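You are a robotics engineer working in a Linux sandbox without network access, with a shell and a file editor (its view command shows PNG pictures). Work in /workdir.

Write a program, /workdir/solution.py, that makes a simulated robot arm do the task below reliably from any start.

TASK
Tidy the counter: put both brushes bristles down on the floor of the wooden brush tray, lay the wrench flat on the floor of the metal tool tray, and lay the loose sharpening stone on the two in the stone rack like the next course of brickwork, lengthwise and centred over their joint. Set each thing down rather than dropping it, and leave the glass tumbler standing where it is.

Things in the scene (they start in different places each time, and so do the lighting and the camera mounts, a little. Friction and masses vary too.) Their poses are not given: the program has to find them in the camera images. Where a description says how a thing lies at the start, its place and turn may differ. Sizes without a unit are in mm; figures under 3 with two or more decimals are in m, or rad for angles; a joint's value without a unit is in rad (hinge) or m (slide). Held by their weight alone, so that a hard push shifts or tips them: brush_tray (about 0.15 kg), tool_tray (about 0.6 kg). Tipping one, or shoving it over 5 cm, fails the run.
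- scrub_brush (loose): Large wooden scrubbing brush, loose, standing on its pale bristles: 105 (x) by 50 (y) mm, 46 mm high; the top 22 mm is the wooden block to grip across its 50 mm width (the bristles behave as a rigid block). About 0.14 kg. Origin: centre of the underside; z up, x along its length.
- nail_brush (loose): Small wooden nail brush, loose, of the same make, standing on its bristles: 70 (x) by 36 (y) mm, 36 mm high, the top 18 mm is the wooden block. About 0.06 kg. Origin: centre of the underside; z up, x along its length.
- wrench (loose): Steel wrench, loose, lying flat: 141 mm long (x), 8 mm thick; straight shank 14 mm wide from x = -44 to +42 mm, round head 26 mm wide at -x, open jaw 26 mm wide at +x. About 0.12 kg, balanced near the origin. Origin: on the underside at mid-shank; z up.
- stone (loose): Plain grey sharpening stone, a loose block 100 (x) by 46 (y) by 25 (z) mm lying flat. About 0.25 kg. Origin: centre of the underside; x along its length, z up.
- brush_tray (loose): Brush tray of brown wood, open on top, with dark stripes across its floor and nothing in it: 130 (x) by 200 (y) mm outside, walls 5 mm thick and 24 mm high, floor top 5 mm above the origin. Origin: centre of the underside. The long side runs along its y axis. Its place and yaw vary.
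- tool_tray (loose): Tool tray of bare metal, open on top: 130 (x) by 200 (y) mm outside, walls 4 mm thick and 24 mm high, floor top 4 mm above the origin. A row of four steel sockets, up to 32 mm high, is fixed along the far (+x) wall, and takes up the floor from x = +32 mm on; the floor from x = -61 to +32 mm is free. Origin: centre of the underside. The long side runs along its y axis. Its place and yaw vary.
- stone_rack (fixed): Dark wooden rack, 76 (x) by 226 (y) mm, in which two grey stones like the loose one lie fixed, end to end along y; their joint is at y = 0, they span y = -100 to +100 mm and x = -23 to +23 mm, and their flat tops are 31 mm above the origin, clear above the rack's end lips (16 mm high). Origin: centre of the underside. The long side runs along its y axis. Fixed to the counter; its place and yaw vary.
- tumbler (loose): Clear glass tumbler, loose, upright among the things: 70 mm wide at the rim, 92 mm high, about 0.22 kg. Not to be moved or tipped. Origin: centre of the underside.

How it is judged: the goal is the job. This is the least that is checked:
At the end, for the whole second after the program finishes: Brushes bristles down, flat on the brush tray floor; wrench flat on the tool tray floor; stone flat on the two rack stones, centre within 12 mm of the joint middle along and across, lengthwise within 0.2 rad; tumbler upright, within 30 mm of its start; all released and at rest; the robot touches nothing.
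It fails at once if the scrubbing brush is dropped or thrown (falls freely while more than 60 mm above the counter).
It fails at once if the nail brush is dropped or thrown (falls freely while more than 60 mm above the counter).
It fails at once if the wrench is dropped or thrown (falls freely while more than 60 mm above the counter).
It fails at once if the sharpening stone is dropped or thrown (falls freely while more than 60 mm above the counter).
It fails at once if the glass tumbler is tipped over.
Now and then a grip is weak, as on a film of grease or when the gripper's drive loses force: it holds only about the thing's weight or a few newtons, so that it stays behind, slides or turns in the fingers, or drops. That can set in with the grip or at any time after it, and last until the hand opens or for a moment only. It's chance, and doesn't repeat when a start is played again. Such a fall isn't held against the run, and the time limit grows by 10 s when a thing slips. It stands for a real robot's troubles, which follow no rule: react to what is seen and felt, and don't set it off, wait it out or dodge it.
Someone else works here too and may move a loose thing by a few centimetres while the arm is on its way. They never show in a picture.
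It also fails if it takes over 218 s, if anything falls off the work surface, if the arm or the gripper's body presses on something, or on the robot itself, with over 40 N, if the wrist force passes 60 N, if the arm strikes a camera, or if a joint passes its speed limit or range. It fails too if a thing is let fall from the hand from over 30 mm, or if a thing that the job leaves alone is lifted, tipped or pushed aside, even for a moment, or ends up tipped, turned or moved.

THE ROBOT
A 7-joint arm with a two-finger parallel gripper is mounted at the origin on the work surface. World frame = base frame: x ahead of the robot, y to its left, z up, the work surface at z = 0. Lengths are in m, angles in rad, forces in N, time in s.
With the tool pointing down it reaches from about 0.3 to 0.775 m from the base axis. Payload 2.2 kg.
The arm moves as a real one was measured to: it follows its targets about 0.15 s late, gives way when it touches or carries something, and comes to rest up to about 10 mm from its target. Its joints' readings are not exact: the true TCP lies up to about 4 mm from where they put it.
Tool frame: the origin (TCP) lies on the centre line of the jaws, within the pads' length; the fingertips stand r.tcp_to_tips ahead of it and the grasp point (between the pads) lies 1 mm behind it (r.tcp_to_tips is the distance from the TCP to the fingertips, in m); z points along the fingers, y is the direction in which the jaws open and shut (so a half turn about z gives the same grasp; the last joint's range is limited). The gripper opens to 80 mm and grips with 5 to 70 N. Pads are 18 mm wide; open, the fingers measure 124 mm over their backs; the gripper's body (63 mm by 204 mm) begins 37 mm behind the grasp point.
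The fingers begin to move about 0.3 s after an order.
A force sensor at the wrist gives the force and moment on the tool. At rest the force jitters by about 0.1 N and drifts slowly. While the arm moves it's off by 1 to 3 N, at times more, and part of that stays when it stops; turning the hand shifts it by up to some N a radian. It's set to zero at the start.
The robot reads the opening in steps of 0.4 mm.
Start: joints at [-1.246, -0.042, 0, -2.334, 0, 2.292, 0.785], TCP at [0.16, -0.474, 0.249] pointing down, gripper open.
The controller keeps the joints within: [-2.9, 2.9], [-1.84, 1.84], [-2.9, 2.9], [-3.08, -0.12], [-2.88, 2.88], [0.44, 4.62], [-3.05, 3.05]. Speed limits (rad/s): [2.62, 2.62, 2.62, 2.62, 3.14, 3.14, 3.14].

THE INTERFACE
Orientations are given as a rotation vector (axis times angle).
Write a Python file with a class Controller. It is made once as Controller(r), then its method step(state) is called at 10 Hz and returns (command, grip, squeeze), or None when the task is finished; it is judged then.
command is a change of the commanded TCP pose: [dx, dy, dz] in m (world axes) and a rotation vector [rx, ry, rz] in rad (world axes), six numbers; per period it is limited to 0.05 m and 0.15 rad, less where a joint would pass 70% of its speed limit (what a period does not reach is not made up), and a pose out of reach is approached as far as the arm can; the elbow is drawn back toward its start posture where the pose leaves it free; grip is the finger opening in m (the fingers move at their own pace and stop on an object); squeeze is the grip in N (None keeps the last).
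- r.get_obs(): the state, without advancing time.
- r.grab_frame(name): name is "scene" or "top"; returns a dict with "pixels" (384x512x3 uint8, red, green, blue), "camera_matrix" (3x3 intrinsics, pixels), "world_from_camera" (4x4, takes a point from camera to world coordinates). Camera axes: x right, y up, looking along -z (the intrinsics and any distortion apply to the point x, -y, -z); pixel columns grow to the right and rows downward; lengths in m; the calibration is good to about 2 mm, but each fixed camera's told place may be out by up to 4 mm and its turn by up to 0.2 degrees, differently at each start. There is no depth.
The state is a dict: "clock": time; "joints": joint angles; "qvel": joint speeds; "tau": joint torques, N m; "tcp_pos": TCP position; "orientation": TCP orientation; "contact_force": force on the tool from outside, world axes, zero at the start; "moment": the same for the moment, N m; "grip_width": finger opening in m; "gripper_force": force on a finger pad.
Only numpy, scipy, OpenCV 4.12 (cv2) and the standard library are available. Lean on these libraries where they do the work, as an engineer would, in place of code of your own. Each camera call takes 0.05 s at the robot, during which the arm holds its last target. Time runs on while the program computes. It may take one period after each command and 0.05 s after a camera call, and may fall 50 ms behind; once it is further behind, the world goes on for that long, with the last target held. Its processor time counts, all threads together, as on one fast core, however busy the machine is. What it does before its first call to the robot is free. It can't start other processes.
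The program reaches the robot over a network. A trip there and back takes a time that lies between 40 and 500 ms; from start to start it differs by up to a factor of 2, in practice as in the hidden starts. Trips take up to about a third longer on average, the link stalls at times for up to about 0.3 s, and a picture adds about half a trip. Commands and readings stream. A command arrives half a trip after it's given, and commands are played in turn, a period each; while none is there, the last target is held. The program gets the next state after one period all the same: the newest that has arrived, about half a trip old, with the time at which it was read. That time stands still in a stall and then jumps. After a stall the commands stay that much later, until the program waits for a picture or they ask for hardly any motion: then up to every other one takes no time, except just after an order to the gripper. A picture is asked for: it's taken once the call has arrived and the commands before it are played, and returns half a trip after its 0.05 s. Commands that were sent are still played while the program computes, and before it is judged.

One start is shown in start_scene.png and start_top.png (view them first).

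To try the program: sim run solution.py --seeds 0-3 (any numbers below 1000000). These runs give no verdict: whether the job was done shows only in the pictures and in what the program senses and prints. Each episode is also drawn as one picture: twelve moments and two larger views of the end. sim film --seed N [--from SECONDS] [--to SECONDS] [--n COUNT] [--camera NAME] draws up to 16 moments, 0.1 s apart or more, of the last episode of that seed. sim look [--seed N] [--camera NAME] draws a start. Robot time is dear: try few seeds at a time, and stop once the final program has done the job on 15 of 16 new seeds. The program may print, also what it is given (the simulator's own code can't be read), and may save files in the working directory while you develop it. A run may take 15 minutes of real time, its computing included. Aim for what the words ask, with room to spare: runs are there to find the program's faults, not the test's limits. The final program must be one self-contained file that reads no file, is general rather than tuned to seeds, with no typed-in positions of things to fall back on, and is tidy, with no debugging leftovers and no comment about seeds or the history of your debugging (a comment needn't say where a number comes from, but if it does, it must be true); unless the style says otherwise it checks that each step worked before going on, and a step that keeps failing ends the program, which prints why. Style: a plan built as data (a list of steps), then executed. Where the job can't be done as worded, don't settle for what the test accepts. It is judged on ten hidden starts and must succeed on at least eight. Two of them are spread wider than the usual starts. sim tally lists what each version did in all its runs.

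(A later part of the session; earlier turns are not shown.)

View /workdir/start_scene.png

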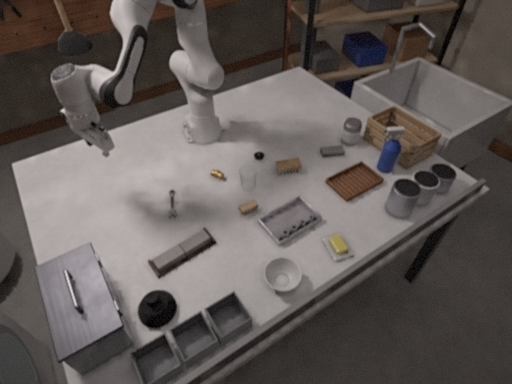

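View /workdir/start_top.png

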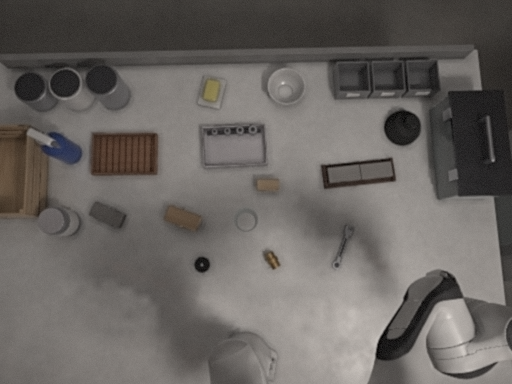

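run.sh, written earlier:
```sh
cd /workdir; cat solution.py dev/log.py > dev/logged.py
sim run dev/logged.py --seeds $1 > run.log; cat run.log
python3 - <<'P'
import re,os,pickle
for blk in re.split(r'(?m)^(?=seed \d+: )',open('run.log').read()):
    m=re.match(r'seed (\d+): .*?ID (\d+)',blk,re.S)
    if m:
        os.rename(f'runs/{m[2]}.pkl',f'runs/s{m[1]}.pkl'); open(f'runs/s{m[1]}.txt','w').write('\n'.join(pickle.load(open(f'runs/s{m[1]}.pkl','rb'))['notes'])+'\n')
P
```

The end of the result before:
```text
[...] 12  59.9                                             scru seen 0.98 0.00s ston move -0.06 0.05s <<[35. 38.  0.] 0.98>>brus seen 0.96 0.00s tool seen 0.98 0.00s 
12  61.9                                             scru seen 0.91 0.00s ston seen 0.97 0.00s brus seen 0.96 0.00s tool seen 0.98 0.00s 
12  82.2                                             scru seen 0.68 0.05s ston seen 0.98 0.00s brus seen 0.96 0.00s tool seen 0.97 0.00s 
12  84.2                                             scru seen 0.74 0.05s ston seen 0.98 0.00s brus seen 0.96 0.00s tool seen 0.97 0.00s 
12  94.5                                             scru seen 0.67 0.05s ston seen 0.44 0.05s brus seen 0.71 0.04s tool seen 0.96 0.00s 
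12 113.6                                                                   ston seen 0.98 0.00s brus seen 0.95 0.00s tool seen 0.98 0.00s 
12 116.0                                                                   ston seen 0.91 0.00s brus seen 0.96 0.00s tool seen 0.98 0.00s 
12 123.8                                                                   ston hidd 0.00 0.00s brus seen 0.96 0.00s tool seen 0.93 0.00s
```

```bash
cd /workdir; bash dev/run.sh 1,4,17,22 2>&1 | grep -v -e ' ID ' -e 'set down$'; for s in 1 4 17 22; do echo == $s; grep -E 'Grasp|shift|dz|moved|lost|False|recover' runs/s$s.txt | sed 's/np.float64//g' | cut -c1-200; done
```

```text
seed 1: ran (130.82 s, 11.25 s of it while the program computed)
  peaks (forces smoothed over 0.04 s; joint_speed as a share of its limit): {'wrist_N': 12.48, 'joint_speed': 0.42}
  printed:
    [ 46.5 s] nail_brush slid clear of its neighbours
    [128.7 s] done: everything is in its place
seed 4: ran (123.4 s, 9.83 s of it while the program computed)
  peaks (forces smoothed over 0.04 s; joint_speed as a share of its limit): {'wrist_N': 15.76, 'joint_speed': 0.7}
  printed:
    [121.0 s] done: everything is in its place
seed 17: ran (125.64 s, 10.84 s of it while the program computed)
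  peaks (forces smoothed over 0.04 s; joint_speed as a share of its limit): {'wrist_N': 16.68, 'joint_speed': 0.4}
  printed:
    [ 62.9 s] scrub_brush: moved meanwhile: scrub_brush
    [ 65.8 s] scrub_brush: moved meanwhile: scrub_brush
    [ 77.5 s] scrub_brush: aiming anew; it sits off centre
    [ 81.7 s] scrub_brush: the hand ran into something
    [123.5 s] done: everything is in its place
seed 22: ran (125.9 s, 9.37 s of it while the program computed)
  peaks (forces smoothed over 0.04 s; joint_speed as a share of its limit): {'wrist_N': 15.48, 'joint_speed': 0.7}
  printed:
    [123.8 s] done: everything is in its place
seed 1 drawn, picture: /workdir/pics/film_33_1.png
seed 4 drawn, picture: /workdir/pics/film_33_4.png
seed 17 drawn, picture: /workdir/pics/film_33_17.png
seed 22 drawn, picture: /workdir/pics/film_33_22.png
4 run
== 1
   Grasp(offset=0, height=(0.008), tilt=0, width=0.014, opening=0.044, half_turns=0) cost 0.9 goal [663.7 207.2   4. ]
   dz 2.8
   shift [0. 0. 0.] stone-in-rack [-39. 413.   0.] -1.03
   Grasp(offset=0, height=(0.03), tilt=0, width=0.036, opening=0.066, half_turns=0) cost 1.7 goal [700.1 -98.2   5. ]
   dz 2.5
   Grasp(offset=-0.04, height=(0.036), tilt=0, width=0.05, opening=0.08, half_turns=0) cost 1.7 goal [695.1 -11.3   5. ]
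   dz 1.6
   shift [ 1.2 -5.5  0. ] stone-in-rack [-38.7 413.4   0. ] -1.04
   Grasp(offset=0, height=(0.016), tilt=0, width=0.046, opening=0.076, half_turns=0) cost 0.6 goal [ 531.3 -203.    31. ]
   dz 1.0
   shift [1.9 0.1 0. ] stone-in-rack [-1.5  0.6 31. ] 0.02
== 4
   Grasp(offset=0, height=(0.008), tilt=0, width=0.014, opening=0.044, half_turns=1) cost 0.9 goal [581.8 307.    4. ]
   dz 2.8
   Grasp(offset=0, height=(0.03), tilt=0, width=0.036, opening=0.066, half_turns=0) cost 1.6 goal [ 599.9 -182.9    5. ]
   dz 1.0
   Grasp(offset=0.033, height=(0.03801492924643651), tilt=0.8, width=0.05, opening=0.08, half_turns=0) cost 4.0 goal [ 599.3 -269.9    5. ]
   dz 1.4
   shift [ 4.5 -0.5  0. ] stone-in-rack [-295.3  248.4    0. ] 1.21
   Grasp(offset=0, height=(0.016), tilt=0, width=0.046, opening=0.076, half_turns=0) cost 0.5 goal [708.4  28.4  31. ]
   dz 1.7
   shift [ 0.3 -0.   0. ] stone-in-rack [-1.5  0.7 31. ] -0.03
== 17
   Grasp(offset=-0.057, height=(0.008), tilt=0, width=0.026, opening=0.055999999999999994, half_turns=0) cost 4.5 goal [ 628.4 -247.9    4. ]
   dz 2.7
   Grasp(offset=-0.009, height=(0.03), tilt=0, width=0.036, opening=0.066, half_turns=0) cost 2.3 goal [626.  269.3   5. ]
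   dz 1.7
62.9 confirm_scene scrub_brush moved share 0.84 ncc 0.61->0.79 d [-19.  21.   0.] dyaw -0.03
!! scrub_brush: moved meanwhile: scrub_brush
65.8 confirm_scene scrub_brush moved share 1.00 ncc 0.24->0.83 d [ 18. -20.   0.] dyaw 0.03
!! scrub_brush: moved meanwhile: scrub_brush
   Grasp(offset=0, height=(0.036), tilt=0, width=0.05, opening=0.08, half_turns=1) cost 0.4 goal [618.9 356.    5. ]
   dz 20.2
93.5 recover scrub_brush True score 0.81 d [-4.3 29.   0. ] dyaw -0.05
   shift [ 0.3 -4.1  0. ] stone-in-rack [-116.1  144.2    0. ] -1.37
   Grasp(offset=0, height=(0.016), tilt=0, width=0.046, opening=0.076, half_turns=0) cost 0.6 goal [568.1  22.9  31. ]
   dz 1.2
   shift [ 2.3 -0.2  0. ] stone-in-rack [-2.1  1.2 31. ] 0.03
== 22
   Grasp(offset=0, height=(0.008), tilt=0, width=0.014, opening=0.044, half_turns=-1) cost 1.0 goal [623.1 296.1   4. ]
   dz 2.6
   Grasp(offset=0, height=(0.03), tilt=0, width=0.036, opening=0.066, half_turns=0) cost 1.6 goal [586.6 -13.9   5. ]
   dz 1.4
   Grasp(offset=-0.04, height=(0.03784223358991637), tilt=-0.6, width=0.05, opening=0.08, half_turns=0) cost 4.0 goal [588.1  73.1   5. ]
   dz 2.1
   shift [-0.8 -2.3  0. ] stone-in-rack [-154.6   17.7    0. ] -0.11
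   Grasp(offset=0, height=(0.016), tilt=0, width=0.046, opening=0.076, half_turns=-1) cost 0.3 goal [ 630.  -287.8   31. ]
   dz 1.7
   shift [-0.3 -0.   0. ] stone-in-rack [-1.5  4.5 31. ] 0.01
```

```bash
cd /workdir; awk '$1+0>57 && $1+0<100 || /!!/' runs/s17.txt | cut -c1-150; python3 - <<'E'
import pickle,numpy as np,cv2
for s in (4,22):
    R=pickle.load(open(f'runs/s{s}.pkl','rb'))
    q=np.array([abs(l[1]['qvel']) for l in R['log']]);i=q.max(1).argmax()
    for l in R['log'][i-12:i+14:2]: print(l[0],round(l[1]['clock'],1),l[2].round(2),l[1]['tcp_pos'].round(3),'q',l[1]['joints'].round(2),'v',l[1]['qvel'].round(1))
cv2.imwrite('e.png',np.vstack([np.hstack([cv2.imread(f'pics/film_33_{s}.png')[675:,:600] for s in p]) for p in ((1,4),(17,22))]))
E
python3 dev/crops.py 17 jar 0 68 a.png;python3 dev/crops.py 17 brush_tray 70 95 b.png; python3 -c "
import cv2,numpy as np;cv2.imwrite('z.png',np.vstack([cv2.imread('a.png'),cv2.imread('b.png')]))"
```

View /workdir/z.png

View /workdir/e.png

```text
!! wrench set down
!! nail_brush set down
59.9 >> confirm_scene tcp [486.6 380.7 136.4] err [-23.4  12.3   3.6   8.4 -27.  386.2] F [ 1.7 -1.4 -1. ] w 80.1 gf 0
60.9 confirm_scene scrub_brush seen share 1.00 ncc 0.97->0.97 d [0. 0. 0.] dyaw 0.00
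60.9 confirm_scene stone seen share 1.00 ncc 0.87->0.87 d [0. 0. 0.] dyaw 0.00
60.9 >> lower tcp [464.4 392.1 136.5] err [ -1.2   0.8   3.5   8.8 -20.8  13.8] F [ 0.6 -0.7  0.1] w 80.1 gf 0
61.9 >> confirm_scene tcp [463.4 391.5 126.4] err [ -0.2   1.4 -50.4   3.2   0.3   7.5] F [-1.1  0.1  0.9] w 80.1 gf 0
62.9 confirm_scene scrub_brush moved share 0.84 ncc 0.61->0.79 d [-19.  21.   0.] dyaw -0.03
62.9 confirm_scene stone seen share 1.00 ncc 0.88->0.88 d [0. 0. 0.] dyaw 0.00
!! scrub_brush: moved meanwhile: scrub_brush
63.7 >> travel tcp [462.9 391.   78.2] err [ 0.4  2.  -2.2 -1.3  8.2  0.7] F [ 0.5 -1.1  0.4] w 80.1 gf 0
64.8 >> confirm_scene tcp [464.3 393.8 104. ] err [-20.1  20.1  36.   -9.7   9.2 -28.8] F [ 0.5 -1.1 -0. ] w 80.1 gf 0
65.8 confirm_scene scrub_brush moved share 1.00 ncc 0.24->0.83 d [ 18. -20.   0.] dyaw 0.03
!! scrub_brush: moved meanwhile: scrub_brush
66.6 >> travel tcp [445.6 412.6 137.5] err [ -1.3   1.4   2.5  -4.5   3.7 -17.8] F [ 0.7 -1.2 -0. ] w 80.1 gf 0
66.9 >> confirm_scene tcp [445.6 412.6 137.5] err [ 16.6 -18.6   2.5  -4.6   3.6  12.2] F [ 0.3 -1.2  0.2] w 80.1 gf 0
67.9 confirm_scene scrub_brush seen share 1.00 ncc 0.96->0.96 d [0. 0. 0.] dyaw 0.00
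67.9 confirm_scene stone seen share 1.00 ncc 0.87->0.87 d [0. 0. 0.] dyaw 0.00
67.9 >> lower tcp [463.6 391.8 136.7] err [-1.4  2.2  3.3  3.1  8.3  7.7] F [ 0.6 -1.  -0. ] w 80.1 gf 0
68.9 >> confirm_scene tcp [461.3 392.2 126.4] err [  1.    1.8 -50.4   6.3  -1.8   4.9] F [ 1.  -1.6  0.8] w 80.1 gf 0
69.9 confirm_scene scrub_brush seen share 0.87 ncc 0.65->0.65 d [0. 0. 0.] dyaw 0.00
69.9 confirm_scene stone seen share 1.00 ncc 0.89->0.89 d [0. 0. 0.] dyaw 0.00
69.9 >> reach tcp [462.2 393.1  79.3] err [ 0.   0.8 -3.3 -1.2 -4.9  1.9] F [ 0.6 -1.1 -0.2] w 80.1 gf 0
72.7 >> grip tcp [461.9 394.1  37.3] err [ 0.3 -0.1 -1.3 -1.  -3.8  0.3] F [ 0.9 -1.   0.2] w 80.1 gf 0
74.3 >> carry tcp [463.2 394.7  36.5] err [-1.  -0.8 -0.5 -1.4 -1.5  0.2] F [ 0.1 -1.4  1. ] w 49.9 gf 50
76.3 >> confirm_goal tcp [495.6 348.7  82. ] err [ 123.3    7.3    4.     3.6    6.6 -448.8] F [-0.6 -2.7 -1.4] w 49.9 gf 50
77.5 confirm_goal brush_tray seen share 0.67 ncc 0.84->0.84 d [0. 0. 0.] dyaw 0.00
!! scrub_brush: aiming anew; it sits off centre
77.5 >> carry tcp [616.7 351.3  86.1] err [  2.2   4.8  -0.1  -1.4  17.5 -15.4] F [ 0.2 -1.4 -1.2] w 49.9 gf 50
79.1 >> set_down tcp [610.6 352.   94.5] err [ 5.4 39.9  6.5 -3.7 -5.4 -8.3] F [ 1.3 -0.7 -0.7] w 49.9 gf 50
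!! scrub_brush: the hand ran into something
81.7 >> let_go tcp [616.4 391.8  61. ] err [ -0.4   0.1 -11.   -4.2  -1.3  -2.2] F [-1.4 -2.2  6.6] w 49.9 gf 50
85.3 >> release tcp [616.6 392.2  61.2] err [-0.7 -0.3 -1.9 -2.4  0.6  0.1] F [-0.7 -2.2  4.7] w 49.9 gf 50
86.4 >> survey tcp [616.3 392.1  60.7] err [-0.3 -0.2 -1.4 -1.3  0.2 -0.3] F [ 0.1 -1.1  0.2] w 69.6 gf 0
86.4 >> travel tcp [616.3 392.1  60.7] err [-0.3 -0.2 -1.4 -1.3  0.2 -0.3] F [ 0.1 -1.1  0.2] w 69.6 gf 0
93.5 refit brush_tray True score 0.80 d [0.  0.7 0. ] dyaw -0.01
93.5 refit tool_tray True score 0.77 d [0.2 0.3 0. ] dyaw 0.00
93.5 refit tumbler True score 0.93 d [-0.3  0.4  0. ] dyaw 0.00
93.5 refit wrench True score 0.87 d [-1.7  4.2  0. ] dyaw -0.01
93.5 refit nail_brush True score 0.97 d [-7.5  4.5  0. ] dyaw -0.01
93.5 recover scrub_brush True score 0.81 d [-4.3 29.   0. ] dyaw -0.05
93.5 refit stone True score 1.00 d [ 0.1 -0.9  0. ] dyaw 0.01
95.0 >> travel tcp [ 161.2 -473.8  245.4] err [ -2.    1.1   2.9 -18.6   4.6  -8.3] F [-0.1 -0.1 -0.3] w 71.8 gf 0
98.4 >> confirm_scene tcp [543.5 106.2 146.1] err [-81.6  68.4  -6.1 -16.7 -37.2 158.7] F [ 2.6  1.4 -0.2] w 76.0 gf 0
99.5 confirm_scene stone seen share 1.00 ncc 0.95->0.95 d [0. 0. 0.] dyaw 0.00
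99.5 >> lower tcp [462.4 172.5 136.6] err [ -0.5   2.1   3.4   1.9 -17.9  -3.6] F [-0.6 -0.6 -0.3] w 76.0 gf 0
!! stone set down
!! done: everything is in its place
carry 72.3 [ 0.68 -0.14  0.17  1.1   0.8 ] [0.612 0.042 0.168] q [ 0.12  0.93  0.01 -1.05 -0.16  1.24  0.59] v [-0.   0.7 -0.1  1.2 -0.5 -0.5 -0.8]
carry 72.5 [ 0.66 -0.18  0.17  1.27  0.8 ] [ 0.623 -0.001  0.135] q [ 0.12  1.11 -0.05 -0.84 -0.24  1.15  0.39] v [ 0.   1.  -0.5  1.  -0.3 -0.1 -1.1]
carry 72.6 [ 0.63 -0.21  0.17  1.4   0.8 ] [ 0.654 -0.039  0.141] q [ 0.13  1.2  -0.14 -0.66 -0.28  1.16  0.21] v [ 0.  -0.  -0.3  0.7 -0.3  0.2 -1.1]
carry 72.9 [ 0.61 -0.23  0.17  1.5   0.8 ] [ 0.693 -0.085  0.169] q [ 0.13  1.12 -0.19 -0.76 -0.39  1.36 -0.01] v [-0.  -0.5 -0.2 -1.1 -0.5  1.2 -0.7]
carry 73.1 [ 0.6  -0.24  0.17  1.56  0.8 ] [ 0.717 -0.138  0.191] q [ 0.11  1.   -0.23 -0.96 -0.5   1.61 -0.12] v [-0.1 -0.9 -0.2 -1.  -0.5  1.2 -0.5]
confirm_goal 73.2 [ 0.6  -0.24  0.17  1.56  0.8 ] [ 0.726 -0.173  0.239] q [ 0.1   0.84 -0.26 -1.16 -0.58  1.81 -0.2 ] v [-0.  -0.9 -0.1 -1.3 -0.5  1.1 -0.3]
set_down 73.5 [ 0.6  -0.24  0.17  1.56  0.8 ] [ 0.68  -0.214  0.21 ] q [ 0.09  0.69 -0.29 -1.5  -0.7   2.03 -0.24] v [-0.1 -0.4 -0.2 -1.8 -0.5  0.9 -0. ]
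set_down 74.5 [ 0.6  -0.24  0.16  1.56  0.8 ] [ 0.588 -0.239  0.163] q [ 0.09  0.49 -0.36 -1.96 -0.91  2.34 -0.26] v [-0.  0. -0.  0.  0.  0.  0.]
set_down 74.8 [ 0.6  -0.24  0.15  1.56  0.8 ] [ 0.588 -0.239  0.163] q [ 0.09  0.49 -0.36 -1.96 -0.91  2.34 -0.26] v [ 0.  0. -0. -0. -0.  0.  0.]
set_down 74.8 [ 0.6  -0.24  0.14  1.56  0.8 ] [ 0.588 -0.239  0.163] q [ 0.09  0.49 -0.36 -1.96 -0.91  2.34 -0.26] v [-0. -0. -0.  0. -0.  0. -0.]
set_down 75.1 [ 0.6  -0.24  0.12  1.56  0.8 ] [ 0.591 -0.238  0.164] q [ 0.09  0.49 -0.36 -1.96 -0.91  2.36 -0.26] v [-0.   0.   0.   0.  -0.   0.1 -0. ]
set_down 75.3 [ 0.6  -0.24  0.11  1.56  0.8 ] [ 0.593 -0.237  0.162] q [ 0.09  0.5  -0.36 -1.95 -0.92  2.36 -0.26] v [-0.   0.1 -0.   0.  -0.   0.   0. ]
set_down 75.5 [ 0.6  -0.24  0.09  1.56  0.8 ] [ 0.595 -0.237  0.155] q [ 0.09  0.51 -0.36 -1.95 -0.92  2.37 -0.26] v [ 0.   0.1  0.   0.  -0.   0.1 -0. ]
travel 58.2 [ 0.57  0.09  0.14  0.02 -0.17] [ 0.585 -0.013  0.133] q [ 0.    0.39 -0.03 -2.09  0.03  2.47  0.76] v [-0.  0.  0. -0. -0.  0. -0.]
travel 58.4 [ 0.53  0.15  0.14  0.05 -0.28] [ 0.585 -0.013  0.133] q [ 0.    0.39 -0.03 -2.09  0.03  2.47  0.76] v [ 0.  0. -0. -0.  0.  0.  0.]
travel 58.6 [ 0.46  0.2   0.14  0.07 -0.4 ] [ 0.585 -0.004  0.133] q [ 0.    0.38 -0.01 -2.09  0.02  2.47  0.77] v [ 0.  -0.   0.2 -0.1 -0.   0.   0.2]
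travel 58.9 [ 0.39  0.23  0.14  0.09 -0.5 ] [0.582 0.042 0.134] q [ 0.04  0.36  0.03 -2.14  0.    2.55  0.84] v [ 0.4 -0.1  0.1 -0.4 -0.2  0.6  0.5]
travel 59.0 [ 0.34  0.23  0.14  0.11 -0.57] [0.569 0.096 0.132] q [ 0.13  0.34  0.04 -2.21 -0.05  2.67  0.96] v [ 0.6 -0.2  0.  -0.6 -0.5  0.9  0.9]
travel 59.2 [ 0.32  0.24  0.14  0.12 -0.6 ] [0.535 0.154 0.13 ] q [ 0.27  0.28  0.01 -2.35 -0.19  2.85  1.17] v [ 0.9 -0.3 -0.5 -0.7 -1.2  0.9  1.5]
confirm_scene 59.4 [ 0.32  0.24  0.14  0.12 -0.6 ] [0.485 0.195 0.129] q [ 0.53  0.22 -0.19 -2.49 -0.56  3.    1.59] v [ 1.4 -0.3 -1.3 -0.5 -2.1  0.5  2.2]
lower 60.5 [ 0.32  0.24  0.13  0.12 -0.6 ] [0.386 0.215 0.137] q [ 0.95  0.06 -0.57 -2.63 -1.66  3.02  2.7 ] v [-0. -0.  0.  0. -0. -0.  0.]
lower 60.7 [ 0.32  0.24  0.12  0.12 -0.6 ] [0.386 0.215 0.137] q [ 0.95  0.06 -0.57 -2.63 -1.66  3.02  2.7 ] v [ 0. -0. -0. -0.  0.  0. -0.]
lower 60.9 [ 0.32  0.24  0.1   0.12 -0.6 ] [0.386 0.215 0.137] q [ 0.95  0.06 -0.57 -2.63 -1.66  3.02  2.7 ] v [-0.  0.  0.  0.  0.  0.  0.]
lower 61.1 [ 0.32  0.24  0.08  0.12 -0.6 ] [0.386 0.215 0.137] q [ 0.95  0.06 -0.57 -2.63 -1.66  3.02  2.71] v [-0.  -0.   0.1  0.  -0.2 -0.   0.2]
lower 61.3 [ 0.32  0.24  0.08  0.12 -0.6 ] [0.376 0.222 0.133] q [ 0.93  0.06 -0.51 -2.62 -1.83  3.    2.91] v [-0.2  0.   0.4  0.  -0.7 -0.2  0.9]
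confirm_scene 61.5 [ 0.32  0.24  0.08  0.12 -0.6 ] [0.372 0.226 0.124] q [ 0.75  0.08 -0.3  -2.61 -1.9   2.96  3.  ] v [-1.5  0.1  1.6  0.  -0.1 -0.2  0.2]
```

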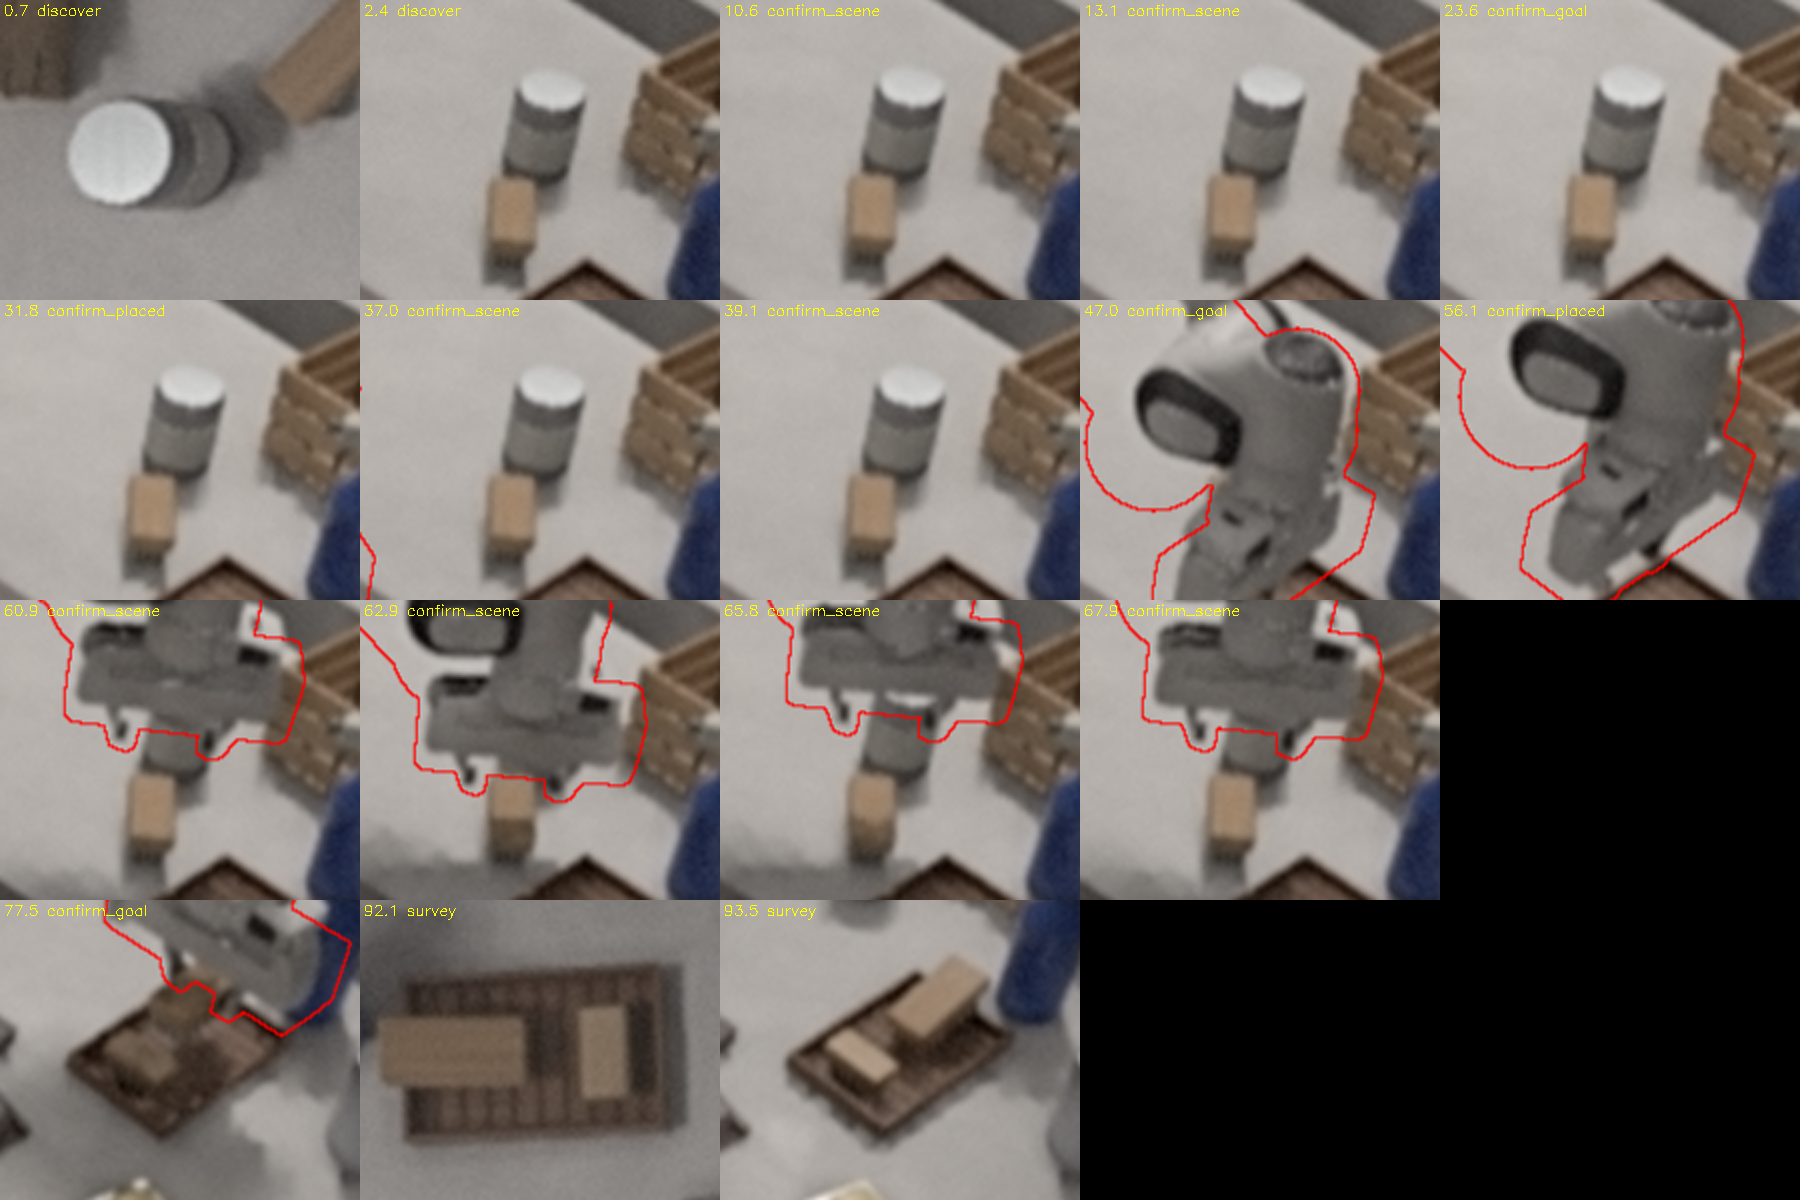

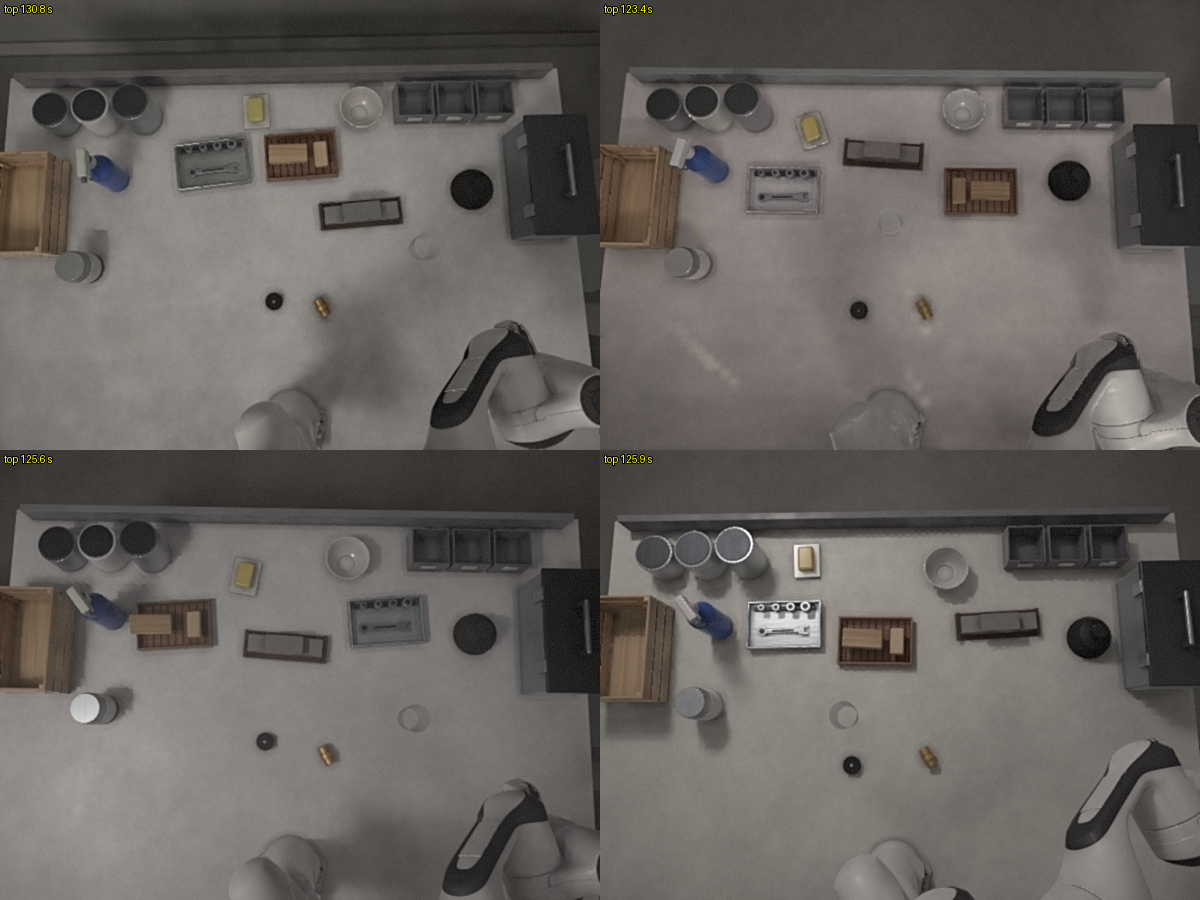

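```bash
cd /workdir; export OMP_NUM_THREADS=1 OPENBLAS_NUM_THREADS=1; PYTHONPATH=dev python3 - <<'E'
from ed import *
rep('''        rims = [border(lx, ly, 0), corners(lx, ly, 0), corners(lx, ly, height)]''','''        rims = [border(lx, ly, 0), corners(lx, ly, 0), corners(lx, ly, height)]''')
rep('LANDMARKS = (','FLOORS = {"brush_tray": (0, 0.120, 0.190), "tool_tray": (-0.0145, 0.093, 0.192)}  # free floor: x, lx, ly\nLANDMARKS = (')
rep('TRAYS = ("brush_tray", "tool_tray")\n','TRAYS = tuple(FLOORS)\n')
rep('''def gap_between(''','''def floor_margin(thing, tray):
    """How far the thing stays inside the tray's free floor; negative if it reaches over."""
    x, lx, ly = FLOORS[tray.name]
    local = tray.to_local(thing.hull())
    return -rectangle_distance(local[:, 0] - x, local[:, 1], lx, ly).max()


def gap_between(''')
rep('''        return (seat.plan_distance(thing.pos) < 0 and seat.distance(thing.hull()).min() > -0.0015
                and overlap(thing, neighbours) < 0.005)''','''        return floor_margin(thing, seat) > -0.002 and overlap(thing, neighbours) < 0.005''')
rep('''        gap = 1 if name == "stone" else min(other.distance(goal.hull()).min() for other in scene.others(name))
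''','''        neighbours = [other.plan_distance(goal.hull()).min() for other in scene.others(name, seat.name)]
        gap = np.inf if name == "stone" else min(floor_margin(goal, seat), *neighbours)
''')
rep('''            if min(other.distance(fit.hull()).min() for other in self.others(name)) < -0.003:
                for rise in (0.01, 0.02, 0.03):  # it seems to be propped on something''','''            within = [tray for tray in TRAYS if floor_margin(fit, self[tray]) > 0]
            if overlap(fit, self.others(name, *within)) > 0.002:
                for rise in (0.01, 0.02, 0.03):  # it seems to be propped on something''')
rep('''        if last.score > kind.least:
            fits.append(last)''','''        if last.score > kind.least:  # back where it started, it is no newcomer
            fits.append(last)''')
# one look per approach, no in-hand guess
rep('''thing.kind.size[2] + 0.03),)),
        Step("confirm_scene", (thing.name,)),
''','''thing.kind.size[2] + 0.03),)),
''')
between('    def confirm_goal(','    def confirm_placed','''    def confirm_goal(self):
        """Checks that the tray is still where the plan has it, and follows it if not."""
        name, transfer = self.held
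        if JOBS[name] not in TRAYS:
            return
        view, = yield from self.look()
        self.check_hold()
        view.hide(transfer.grasp.held(name, self.arm.pose).hull())
        if self.scene.track(view, JOBS[name]) == "moved":
            self.report(f"{name}: its tray was moved, aiming anew")
            _, goal = best_setting(transfer.grasp, self.arm.aim, seat_options(self.scene, name), self.scene.others(name))
            if goal is None:
                raise StepFailed("there is no room to set it down")
            self.held = name, transfer._replace(goal=goal)
            yield from self.carry()

''')
# kinematic comfort
rep(', 0.6, -0.6, 0.8, -0.8)',', 0.6, -0.6)')
between('def reachable(','def grasp_options','''def supple(pose):
    """Whether a leaning hand keeps the arm well away from a straight elbow and a straight or twisted wrist."""
    if abs(pose[4]) < 0.05:
        return True
    joints = solve_joints(pose)
    return joints is not None and joints[3] < -1.2 and abs(joints[4]) < 1.0 and joints[5] < 2.85


def reachable(pose, obstacles):
    wrist = pose[:3] - 0.21 * hand_rotation(pose)[:, 2]
    if pose[4] and (abs(wrist[1]) > 0.5 or not supple(pose)):
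        return False
    joints = solve_joints(pose)
    return joints is not None and all(thing.distance(np.linspace(a, b, 6)).min() > radius
                                      for a, b, radius in link_capsules(joints)[3:6] for thing in obstacles)


''')
rep('''        if reachable(grasp.hand(goal), obstacles):
            return cost, goal''','''        end = grasp.hand(goal)
        if reachable(end, obstacles) and all(map(supple, arc(at_height(start, 0.1), at_height(end, 0.1), 0, 6))):
            return cost, goal''')
rep('''        if cost < best_cost:
            best_cost, best = cost, path''','''        if cost < best_cost and (not bulge or all(map(supple, path[4:-4:4]))):
            best_cost, best = cost, path''')
between('        """Takes the empty hand to the pose','    def force_guard','''        """Takes the empty hand to the pose, upright and over the top of everything."""
        yield from self.rise()
        if np.linalg.norm((end - self.arm.aim)[:2]) > 0.08 or abs(end[3] - self.arm.aim[3]) > 0.5:
            start, finish = (np.r_[pose[:4], 0] for pose in (self.arm.aim, end))
            path = plan_route(start, finish, (HOVER_HEIGHT, 0.19, 0.27), self.scene.others(),
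                              lambda pose: hand_points(pose, MAX_OPENING))
            path[:, 2] = np.maximum(path[:, 2], np.linspace(start[2], end[2], len(path)))
            yield from self.arm.follow(path[0], LIFT_SPEED)
            yield from self.arm.follow(path, TRAVEL_SPEED)
        yield from self.arm.follow(end, LIFT_SPEED)

''')
rep('''        yield from self.arm.follow(pose, LIFT_SPEED * 0.7, self.force_guard())''','''        yield from self.arm.settle(0.01)
        yield from self.arm.follow(pose, LIFT_SPEED * 0.7, self.force_guard())''')
rep('''        end = transfer.grasp.hand(transfer.goal)
        guard =''','''        end = transfer.grasp.hand(transfer.goal)
        yield from self.arm.settle(0.01, self.check_hold)
        guard =''')
rep('''        self.allowance = allowance
''','''        # A trim larger than friction explains makes up for lost motion, and stays for good.
        surplus = self.trim - np.clip(self.trim, -MAX_TRIM, MAX_TRIM)
        self.trim -= surplus
        self.allowance = allowance - surplus
''')
rep('SQUEEZE = 50\n','MAX_TRIM = np.repeat([0.008, 0.035], 3)\nSQUEEZE = 50\n')
save()
E
python3 dev/t3.py | grep -E 'PUSH|GIVE| c([4-9]|1[0-9])\.| t-?0.[1-9]';  python3 dev/t3.py synth.pkl > synth.log; grep -c GIVEUP synth.log; grep -c PUSH synth.log; grep -E 'GIVEUP| c([6-9]|1[0-9])\.' synth.log; grep -oE '\([0-9.]+' synth.log | tr -d '(' | sort -n | tail -5
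```

```text
 1 | wrenc c0.9 s0 t0.0 gap 20,11 h50 (0.1,0.0s) | PUSH nail_brush k2.6 d80 (3.4s) | nail_ c1.7 s0 t0.0 gap 33,12 h50 (0.9,0.0s) | scrub c1.6 s-40 t0.0 gap 19,21 h65 (0.6,0.1s) | stone c0.5 s0 t0.0 gap 50,16 h61 (0.0,0.0s)
 3 | wrenc c2.0 s-30 t-0.2 gap 22,10 h50 (0.4,0.1s) | nail_ c1.6 s0 t0.0 gap 43,12 h50 (0.5,0.0s) | scrub c0.5 s0 t0.0 gap 50,21 h65 (0.6,0.1s) | stone c0.3 s0 t0.0 gap 31,16 h61 (0.0,0.0s)
 4 | wrenc c0.9 s0 t0.0 gap 20,11 h80 (0.1,0.4s) | nail_ c1.6 s0 t0.0 gap 50,12 h50 (1.7,0.0s) | PUSH scrub_brush k1.3 d80 (2.5s) | scrub c0.7 s0 t0.0 gap 23,21 h50 (0.6,0.0s) | stone c0.5 s0 t0.0 gap 50,16 h61 (0.1,0.0s)
10 | wrenc c4.2 s57 t0.0 gap 14,10 h80 (0.1,0.2s) | nail_ c1.6 s0 t0.0 gap 50,12 h50 (1.0,0.0s) | scrub c0.5 s0 t0.0 gap 50,21 h65 (0.6,0.1s) | stone c2.6 s38 t0.4 gap 18,15 h61 (0.1,0.0s)
12 | wrenc c0.9 s0 t0.0 gap 24,11 h80 (0.1,0.1s) | nail_ c1.6 s0 t0.0 gap 50,12 h50 (0.5,0.0s) | PUSH scrub_brush k1.7 d40 (1.6s) | scrub c1.4 s33 t0.0 gap 17,21 h65 (0.6,0.1s) | stone c0.5 s0 t0.0 gap 42,16 h61 (0.1,0.0s)
15 | wrenc c1.0 s0 t0.0 gap 18,11 h65 (0.1,0.1s) | nail_ c1.8 s-17 t0.0 gap 21,12 h50 (0.1,0.0s) | PUSH scrub_brush k1.3 d80 (1.7s) | scrub c0.6 s0 t0.0 gap 30,21 h50 (0.6,0.0s) | stone c0.3 s0 t0.0 gap 49,16 h61 (0.0,0.0s)
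17 | wrenc c4.5 s-57 t0.0 gap 14,10 h65 (0.1,0.1s) | nail_ c2.3 s-9 t0.0 gap 15,12 h50 (0.6,0.0s) | scrub c0.7 s0 t0.0 gap 50,21 h50 (0.6,0.0s) | stone c0.6 s0 t0.0 gap 44,16 h61 (0.1,0.0s)
18 | wrenc c0.9 s0 t0.0 gap 29,11 h50 (0.1,0.0s) | nail_ c1.6 s0 t0.0 gap 37,12 h50 (1.0,0.0s) | scrub c3.6 s-40 t-0.6 gap 15,20 h65 (0.6,0.2s) | stone c0.3 s0 t0.0 gap 50,16 h76 (0.0,0.1s)
20 | wrenc c0.6 s0 t0.0 gap 23,11 h50 (0.1,0.0s) | nail_ c4.6 s23 t0.4 gap 11,11 h50 (5.2,0.1s) | scrub c0.6 s-12 t0.0 gap 19,21 h50 (0.6,0.0s) | stone c0.4 s0 t0.0 gap 50,16 h76 (0.0,0.1s)
21 | wrenc c4.8 s57 t0.0 gap 13,10 h50 (0.1,0.0s) | nail_ c1.6 s0 t0.0 gap 50,12 h50 (0.5,0.0s) | scrub c0.5 s0 t0.0 gap 49,21 h65 (0.6,0.1s) | stone c1.7 s-12 t0.0 gap 15,16 h61 (0.0,0.0s)
22 | wrenc c1.0 s0 t0.0 gap 23,11 h50 (0.2,0.0s) | nail_ c1.6 s0 t0.0 gap 40,12 h50 (1.4,0.0s) | PUSH scrub_brush k1.3 d80 (1.8s) | scrub c0.7 s0 t0.0 gap 23,21 h50 (0.6,0.1s) | stone c0.3 s0 t0.0 gap 34,16 h61 (0.1,0.0s)
5
32
18 | nail_ c1.5 s0 t0.0 gap 33,12 h50 (0.9,0.0s) | scrub c0.6 s0 t0.0 gap 50,21 h50 (0.7,0.0s) | stone c0.7 s-24 t0.0 gap 20,16 h76 (0.1,0.1s) GIVEUP there is no room to grip or set down: wrench
21 | wrenc c0.8 s0 t0.0 gap 44,11 h50 (0.1,0.0s) | nail_ c6.2 s23 t0.4 gap 7,11 h50 (1.0,0.0s) | scrub c0.5 s0 t0.0 gap 50,21 h65 (0.5,0.1s) | stone c1.5 s32 t0.0 gap 50,16 h61 (0.3,0.0s)
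22 | wrenc c0.8 s15 t0.0 gap 27,12 h50 (0.1,0.0s) | nail_ c1.6 s0 t0.0 gap 50,12 h50 (0.9,0.0s) | scrub c0.5 s0 t0.0 gap 27,21 h50 (0.5,0.0s) GIVEUP there is no room to grip or set down: stone
86 | wrenc c6.2 s57 t0.0 gap 8,10 h80 (0.1,0.2s) | nail_ c1.6 s0 t0.0 gap 50,12 h50 (0.8,0.0s) | scrub c0.5 s0 t0.0 gap 50,21 h50 (0.6,0.0s) | stone c0.4 s0 t0.0 gap 50,16 h76 (0.0,0.1s)
95 | nail_ c1.6 s0 t0.0 gap 39,12 h50 (1.0,0.0s) | scrub c0.6 s12 t0.0 gap 27,21 h65 (0.6,0.1s) | wrenc c6.6 s57 t0.4 gap 16,9 h50 (0.4,0.3s) | stone c0.3 s0 t0.0 gap 30,16 h76 (0.1,0.1s)
99 | nail_ c1.6 s0 t0.0 gap 21,12 h50 (0.6,0.0s) | scrub c0.5 s0 t0.0 gap 45,21 h65 (0.6,0.1s) | stone c0.5 s0 t0.0 gap 33,16 h61 (0.1,0.0s) GIVEUP there is no room to grip or set down: wrench
139 | nail_ c1.6 s0 t0.0 gap 46,12 h50 (0.6,0.0s) | scrub c0.5 s0 t0.0 gap 50,21 h65 (0.6,0.1s) | stone c0.6 s0 t0.0 gap 23,16 h61 (0.1,0.0s) | wrenc c7.4 s57 t0.0 gap 5,10 h80 (0.1,0.1s)
148 | nail_ c2.7 s23 t0.0 gap 13,12 h50 (0.5,0.0s) | scrub c0.5 s0 t0.0 gap 50,21 h65 (0.7,0.1s) | stone c0.3 s0 t0.0 gap 40,16 h61 (0.2,0.0s) | wrenc c10.3 s57 t0.4 gap 6,9 h80 (0.2,0.2s)
158 | nail_ c4.5 s-17 t0.0 gap 7,12 h65 (0.4,0.1s) | scrub c0.5 s0 t0.0 gap 50,21 h65 (0.6,0.1s) | wrenc c7.1 s-57 t0.0 gap 6,10 h80 (0.2,0.2s) GIVEUP there is no room to grip or set down: stone
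168 | wrenc c1.0 s0 t0.0 gap 23,11 h50 (0.2,0.0s) | scrub c1.4 s0 t0.0 gap 50,17 h50 (0.1,0.0s) | stone c0.3 s0 t0.0 gap 26,16 h61 (0.6,0.0s) GIVEUP there is no room to grip or set down: nail_brush
3.1
3.8
3.8
4.1
6.7
```

```bash
cd /workdir; export OMP_NUM_THREADS=1 OPENBLAS_NUM_THREADS=1; PYTHONPATH=dev python3 - <<'E'
from ed import *
rep(', 0.6, -0.6)',', 0.6, -0.6, 0.8, -0.8)')
rep('abs(tilt) / 0.4, grasp))','abs(tilt) / 0.4 + 2 * (abs(tilt) > 0.7), grasp))')
between('def supple(','def grasp_options','''def strain(pose):
    """The cost of a leaning hand bringing the arm near a straight elbow or a straight or twisted wrist."""
    if abs(pose[4]) < 0.05:
        return 0
    joints = solve_joints(pose)
    if joints is None:
        return np.inf
    posture = np.array([joints[3], abs(joints[4]), joints[5]])
    return 0 if (posture < [-1.2, 1.0, 2.85]).all() else 4 if (posture < [-0.9, 1.5, 3.0]).all() else np.inf


def reachable(pose, obstacles):
    """Whether the arm gets to the pose with its forearm and wrist clear, and not swung out to the counter's side."""
    wrist = pose[:3] - 0.21 * hand_rotation(pose)[:, 2]
    joints = solve_joints(pose)
    if joints is None or (pose[4] and abs(wrist[1]) > 0.5):
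        return False
    return all(thing.distance(np.linspace(a, b, 6)).min() > radius
               for a, b, radius in link_capsules(joints)[3:6] for thing in obstacles)


''')
between('    for cost, goal in feasible(options)[:4]:','Transfer = namedtuple','''    best = np.inf, None
    for cost, goal in feasible(options)[:3]:
        end = grasp.hand(goal)
        if cost < cost_of(best) and reachable(end, obstacles):
            cost += max(map(strain, arc(at_height(start, 0.08), at_height(end, 0.08), 0, 5)))
            best = min(best, (cost, goal), key=cost_of)
    return best


''')
rep('''        if cost < best_cost and (not bulge or all(map(supple, path[4:-4:4]))):
''','''        if cost < best_cost:
            cost += min(20, max(map(strain, path[4:-4:4])))
        if cost < best_cost:
''')
rep('if abs(roll_joint(start)) < 2.6 and reachable(start, obstacles):','if abs(roll_joint(start)) < 2.6 and grasp_cost + strain(start) < best.cost and reachable(start, obstacles):')
rep('for k in range(30):','for k in range(14):');rep('(0.1 if k < 24 else 0)','(0.25 if k < 10 else 0)')
rep('''                          np.linalg.norm(moves[:, 3:], axis=1) / TURN_SPEED,
''','''                          np.abs(moves[:, 3]) / TURN_SPEED, np.abs(moves[:, 4]) / (0.5 * TURN_SPEED),
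''')
rep('''        share = np.linspace(0, 1, int(marks[-1] / PERIOD) + 4)[1:]''','''        duration = marks[-1] * (1 + 0.7 * np.abs(path[:, 4]).min())  # a leaning hand asks more of the joints
        share = np.linspace(0, 1, int(duration / PERIOD) + 4)[1:]''')
rep('''            if self.steady()[0] and (np.abs(self.error()[:3]) < tolerance).all():''','''            if self.steady()[0] and (np.abs(self.error()) < np.repeat([tolerance, 0.05], 3)).all():''')
rep('''        if np.abs(self.error()[:3]).max() > 0.008:''','''        if (np.abs(self.error()) > np.repeat([tolerance + 0.006, 0.1], 3)).any():''')
rep('''        if JOBS[name] not in TRAYS:
            return
''','''        if JOBS[name] not in TRAYS:
            return
''')
save()
E
python3 dev/t3.py | grep -E 'PUSH|GIVE| c([4-9]|1[0-9])\.| t-?0.[1-9]';  python3 dev/t3.py synth.pkl > synth.log; grep -c GIVEUP synth.log; grep -c PUSH synth.log; grep -E 'GIVEUP| c([6-9]|1[0-9])\.' synth.log; grep -oE '\([0-9.]+' synth.log | tr -d '(' | sort -n | tail -5
# recovery test: deliberately bad first set-downs
cat > dev/bad.py <<'E'
_L=Controller
class Controller(_L):
    def __init__(s,r):
        super().__init__(r); g=s.grip; s.bad={'scrub_brush':None,'wrench':None} if int(r.grab_frame('top')['world_from_camera'][0,3]*1e5)%2 else {'stone':None,'nail_brush':None}
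        print('BAD',list(s.bad))
        def grip(name,tr):
            yield from g(name,tr)
            if name in s.bad:
                del s.bad[name]; n,t=s.held; seat=s.scene[JOBS[n]]; loc=seat.to_local(t.goal.pos)
                d={'stone':[.009,.015,0],'wrench':[0,.045,0],'scrub_brush':[0,np.sign(loc[1])*.035,0],'nail_brush':[.045,0,0]}[n]
                s.held=n,t._replace(goal=replace(t.goal,pos=seat.to_world(loc+d)))
        s.grip=grip
E
python3 -c "
import pickle
print([(s,int(pickle.load(open(f'data/s{s}.pkl','rb'))['top'][0]['world_from_camera'][0,3]*1e5)%2) for s in range(24)])"
```

```text
 1 | wrenc c0.9 s0 t0.0 gap 20,11 h50 (0.1,0.0s) | PUSH nail_brush k2.6 d80 (2.1s) | nail_ c1.7 s0 t0.0 gap 33,12 h50 (0.5,0.0s) | scrub c1.6 s-40 t0.0 gap 19,21 h65 (0.6,0.1s) | stone c0.5 s0 t0.0 gap 50,16 h61 (0.0,0.0s)
 3 | wrenc c2.0 s-30 t-0.2 gap 22,10 h50 (0.2,0.1s) | nail_ c1.6 s0 t0.0 gap 43,12 h50 (0.3,0.0s) | scrub c0.5 s0 t0.0 gap 50,21 h65 (0.5,0.1s) | stone c0.3 s0 t0.0 gap 31,16 h61 (0.0,0.0s)
 4 | wrenc c0.9 s0 t0.0 gap 20,11 h80 (0.1,0.3s) | nail_ c1.6 s0 t0.0 gap 50,12 h50 (0.7,0.0s) | PUSH scrub_brush k1.3 d80 (1.7s) | scrub c0.7 s0 t0.0 gap 23,21 h50 (0.6,0.0s) | stone c0.5 s0 t0.0 gap 50,16 h61 (0.0,0.0s)
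10 | wrenc c4.2 s57 t0.0 gap 14,10 h80 (0.2,0.2s) | nail_ c1.6 s0 t0.0 gap 50,12 h50 (0.5,0.0s) | scrub c0.5 s0 t0.0 gap 50,21 h65 (0.6,0.1s) | stone c2.6 s38 t0.4 gap 18,15 h61 (0.1,0.0s)
12 | wrenc c0.9 s0 t0.0 gap 24,11 h80 (0.1,0.1s) | nail_ c1.6 s0 t0.0 gap 50,12 h50 (0.2,0.0s) | PUSH scrub_brush k1.7 d40 (1.5s) | scrub c1.4 s33 t0.0 gap 17,21 h65 (0.7,0.1s) | stone c0.5 s0 t0.0 gap 42,16 h61 (0.1,0.0s)
15 | wrenc c1.0 s0 t0.0 gap 18,11 h65 (0.1,0.1s) | nail_ c1.8 s-17 t0.0 gap 21,12 h50 (0.1,0.0s) | PUSH scrub_brush k1.3 d80 (1.6s) | scrub c0.6 s0 t0.0 gap 30,21 h50 (0.6,0.0s) | stone c0.3 s0 t0.0 gap 49,16 h61 (0.0,0.0s)
17 | wrenc c4.5 s-57 t0.0 gap 14,10 h65 (0.1,0.1s) | nail_ c2.3 s-9 t0.0 gap 15,12 h50 (0.3,0.0s) | scrub c0.7 s0 t0.0 gap 50,21 h50 (0.6,0.0s) | stone c0.6 s0 t0.0 gap 44,16 h61 (0.0,0.0s)
18 | wrenc c0.9 s0 t0.0 gap 29,11 h50 (0.1,0.0s) | nail_ c1.6 s0 t0.0 gap 37,12 h50 (0.5,0.0s) | scrub c3.6 s-40 t-0.6 gap 15,20 h65 (0.6,0.2s) | stone c0.3 s0 t0.0 gap 50,16 h76 (0.0,0.1s)
20 | wrenc c0.6 s0 t0.0 gap 23,11 h50 (0.1,0.0s) | nail_ c4.6 s23 t0.4 gap 11,11 h50 (3.0,0.1s) | scrub c0.6 s-12 t0.0 gap 19,21 h50 (0.6,0.0s) | stone c0.4 s0 t0.0 gap 50,16 h76 (0.0,0.1s)
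21 | wrenc c4.8 s57 t0.0 gap 13,10 h50 (0.2,0.0s) | nail_ c1.6 s0 t0.0 gap 50,12 h50 (0.3,0.0s) | scrub c0.5 s0 t0.0 gap 49,21 h65 (0.6,0.1s) | stone c1.7 s-12 t0.0 gap 15,16 h61 (0.1,0.0s)
22 | wrenc c1.0 s0 t0.0 gap 23,11 h50 (0.1,0.0s) | nail_ c1.6 s0 t0.0 gap 40,12 h50 (0.8,0.0s) | PUSH scrub_brush k1.3 d80 (1.7s) | scrub c0.7 s0 t0.0 gap 23,21 h50 (0.6,0.0s) | stone c0.3 s0 t0.0 gap 34,16 h61 (0.0,0.0s)
4
30
18 | nail_ c1.5 s0 t0.0 gap 33,12 h50 (0.7,0.0s) | scrub c0.6 s0 t0.0 gap 50,21 h50 (0.8,0.0s) | stone c0.7 s-24 t0.0 gap 20,16 h76 (0.3,0.1s) | wrenc c10.9 s57 t0.6 gap 14,5 h50 (0.2,0.1s)
21 | wrenc c0.8 s0 t0.0 gap 44,11 h50 (0.1,0.0s) | nail_ c6.2 s23 t0.4 gap 7,11 h50 (0.8,0.0s) | scrub c0.5 s0 t0.0 gap 50,21 h65 (0.6,0.1s) | stone c1.5 s32 t0.0 gap 50,16 h61 (0.2,0.0s)
86 | wrenc c6.2 s57 t0.0 gap 8,10 h80 (0.1,0.2s) | nail_ c1.6 s0 t0.0 gap 50,12 h50 (0.4,0.0s) | scrub c0.5 s0 t0.0 gap 50,21 h50 (0.6,0.0s) | stone c0.4 s0 t0.0 gap 50,16 h76 (0.0,0.1s)
95 | nail_ c1.6 s0 t0.0 gap 39,12 h50 (0.6,0.0s) | scrub c0.6 s12 t0.0 gap 27,21 h65 (0.6,0.1s) | wrenc c6.6 s57 t0.4 gap 16,9 h50 (0.4,0.3s) | stone c0.3 s0 t0.0 gap 30,16 h76 (0.1,0.1s)
99 | nail_ c1.6 s0 t0.0 gap 21,12 h50 (0.4,0.0s) | scrub c0.5 s0 t0.0 gap 45,21 h65 (0.7,0.1s) | stone c0.5 s0 t0.0 gap 33,16 h61 (0.2,0.0s) GIVEUP there is no room to grip or set down: wrench
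139 | nail_ c1.6 s0 t0.0 gap 46,12 h50 (0.4,0.0s) | scrub c0.5 s0 t0.0 gap 50,21 h65 (0.7,0.1s) | stone c0.6 s0 t0.0 gap 23,16 h61 (0.2,0.0s) | wrenc c7.4 s57 t0.0 gap 5,10 h80 (0.1,0.1s)
148 | nail_ c2.7 s23 t0.0 gap 13,12 h50 (0.3,0.0s) | scrub c0.5 s0 t0.0 gap 50,21 h65 (0.7,0.1s) | stone c0.3 s0 t0.0 gap 40,16 h61 (0.2,0.0s) GIVEUP there is no room to grip or set down: wrench
158 | wrenc c6.1 s-57 t-0.4 gap 23,8 h100 (0.1,0.4s) | nail_ c4.5 s-17 t0.0 gap 7,12 h65 (1.3,0.1s) | scrub c0.7 s0 t0.0 gap 50,21 h65 (0.5,0.1s) GIVEUP there is no room to grip or set down: stone
168 | wrenc c1.0 s0 t0.0 gap 23,11 h50 (0.2,0.0s) | scrub c1.4 s0 t0.0 gap 50,17 h50 (0.1,0.0s) | stone c0.3 s0 t0.0 gap 26,16 h61 (0.7,0.0s) GIVEUP there is no room to grip or set down: nail_brush
2.3
2.3
2.4
3.2
3.5
[(0, 0), (1, 1), (2, 1), (3, 1), (4, 0), (5, 0), (6, 0), (7, 1), (8, 1), (9, 1), (10, 1), (11, 0), (12, 1), (13, 1), (14, 0), (15, 1), (16, 1), (17, 1), (18, 1), (19, 1), (20, 1), (21, 1), (22, 1), (23, 1)]
```

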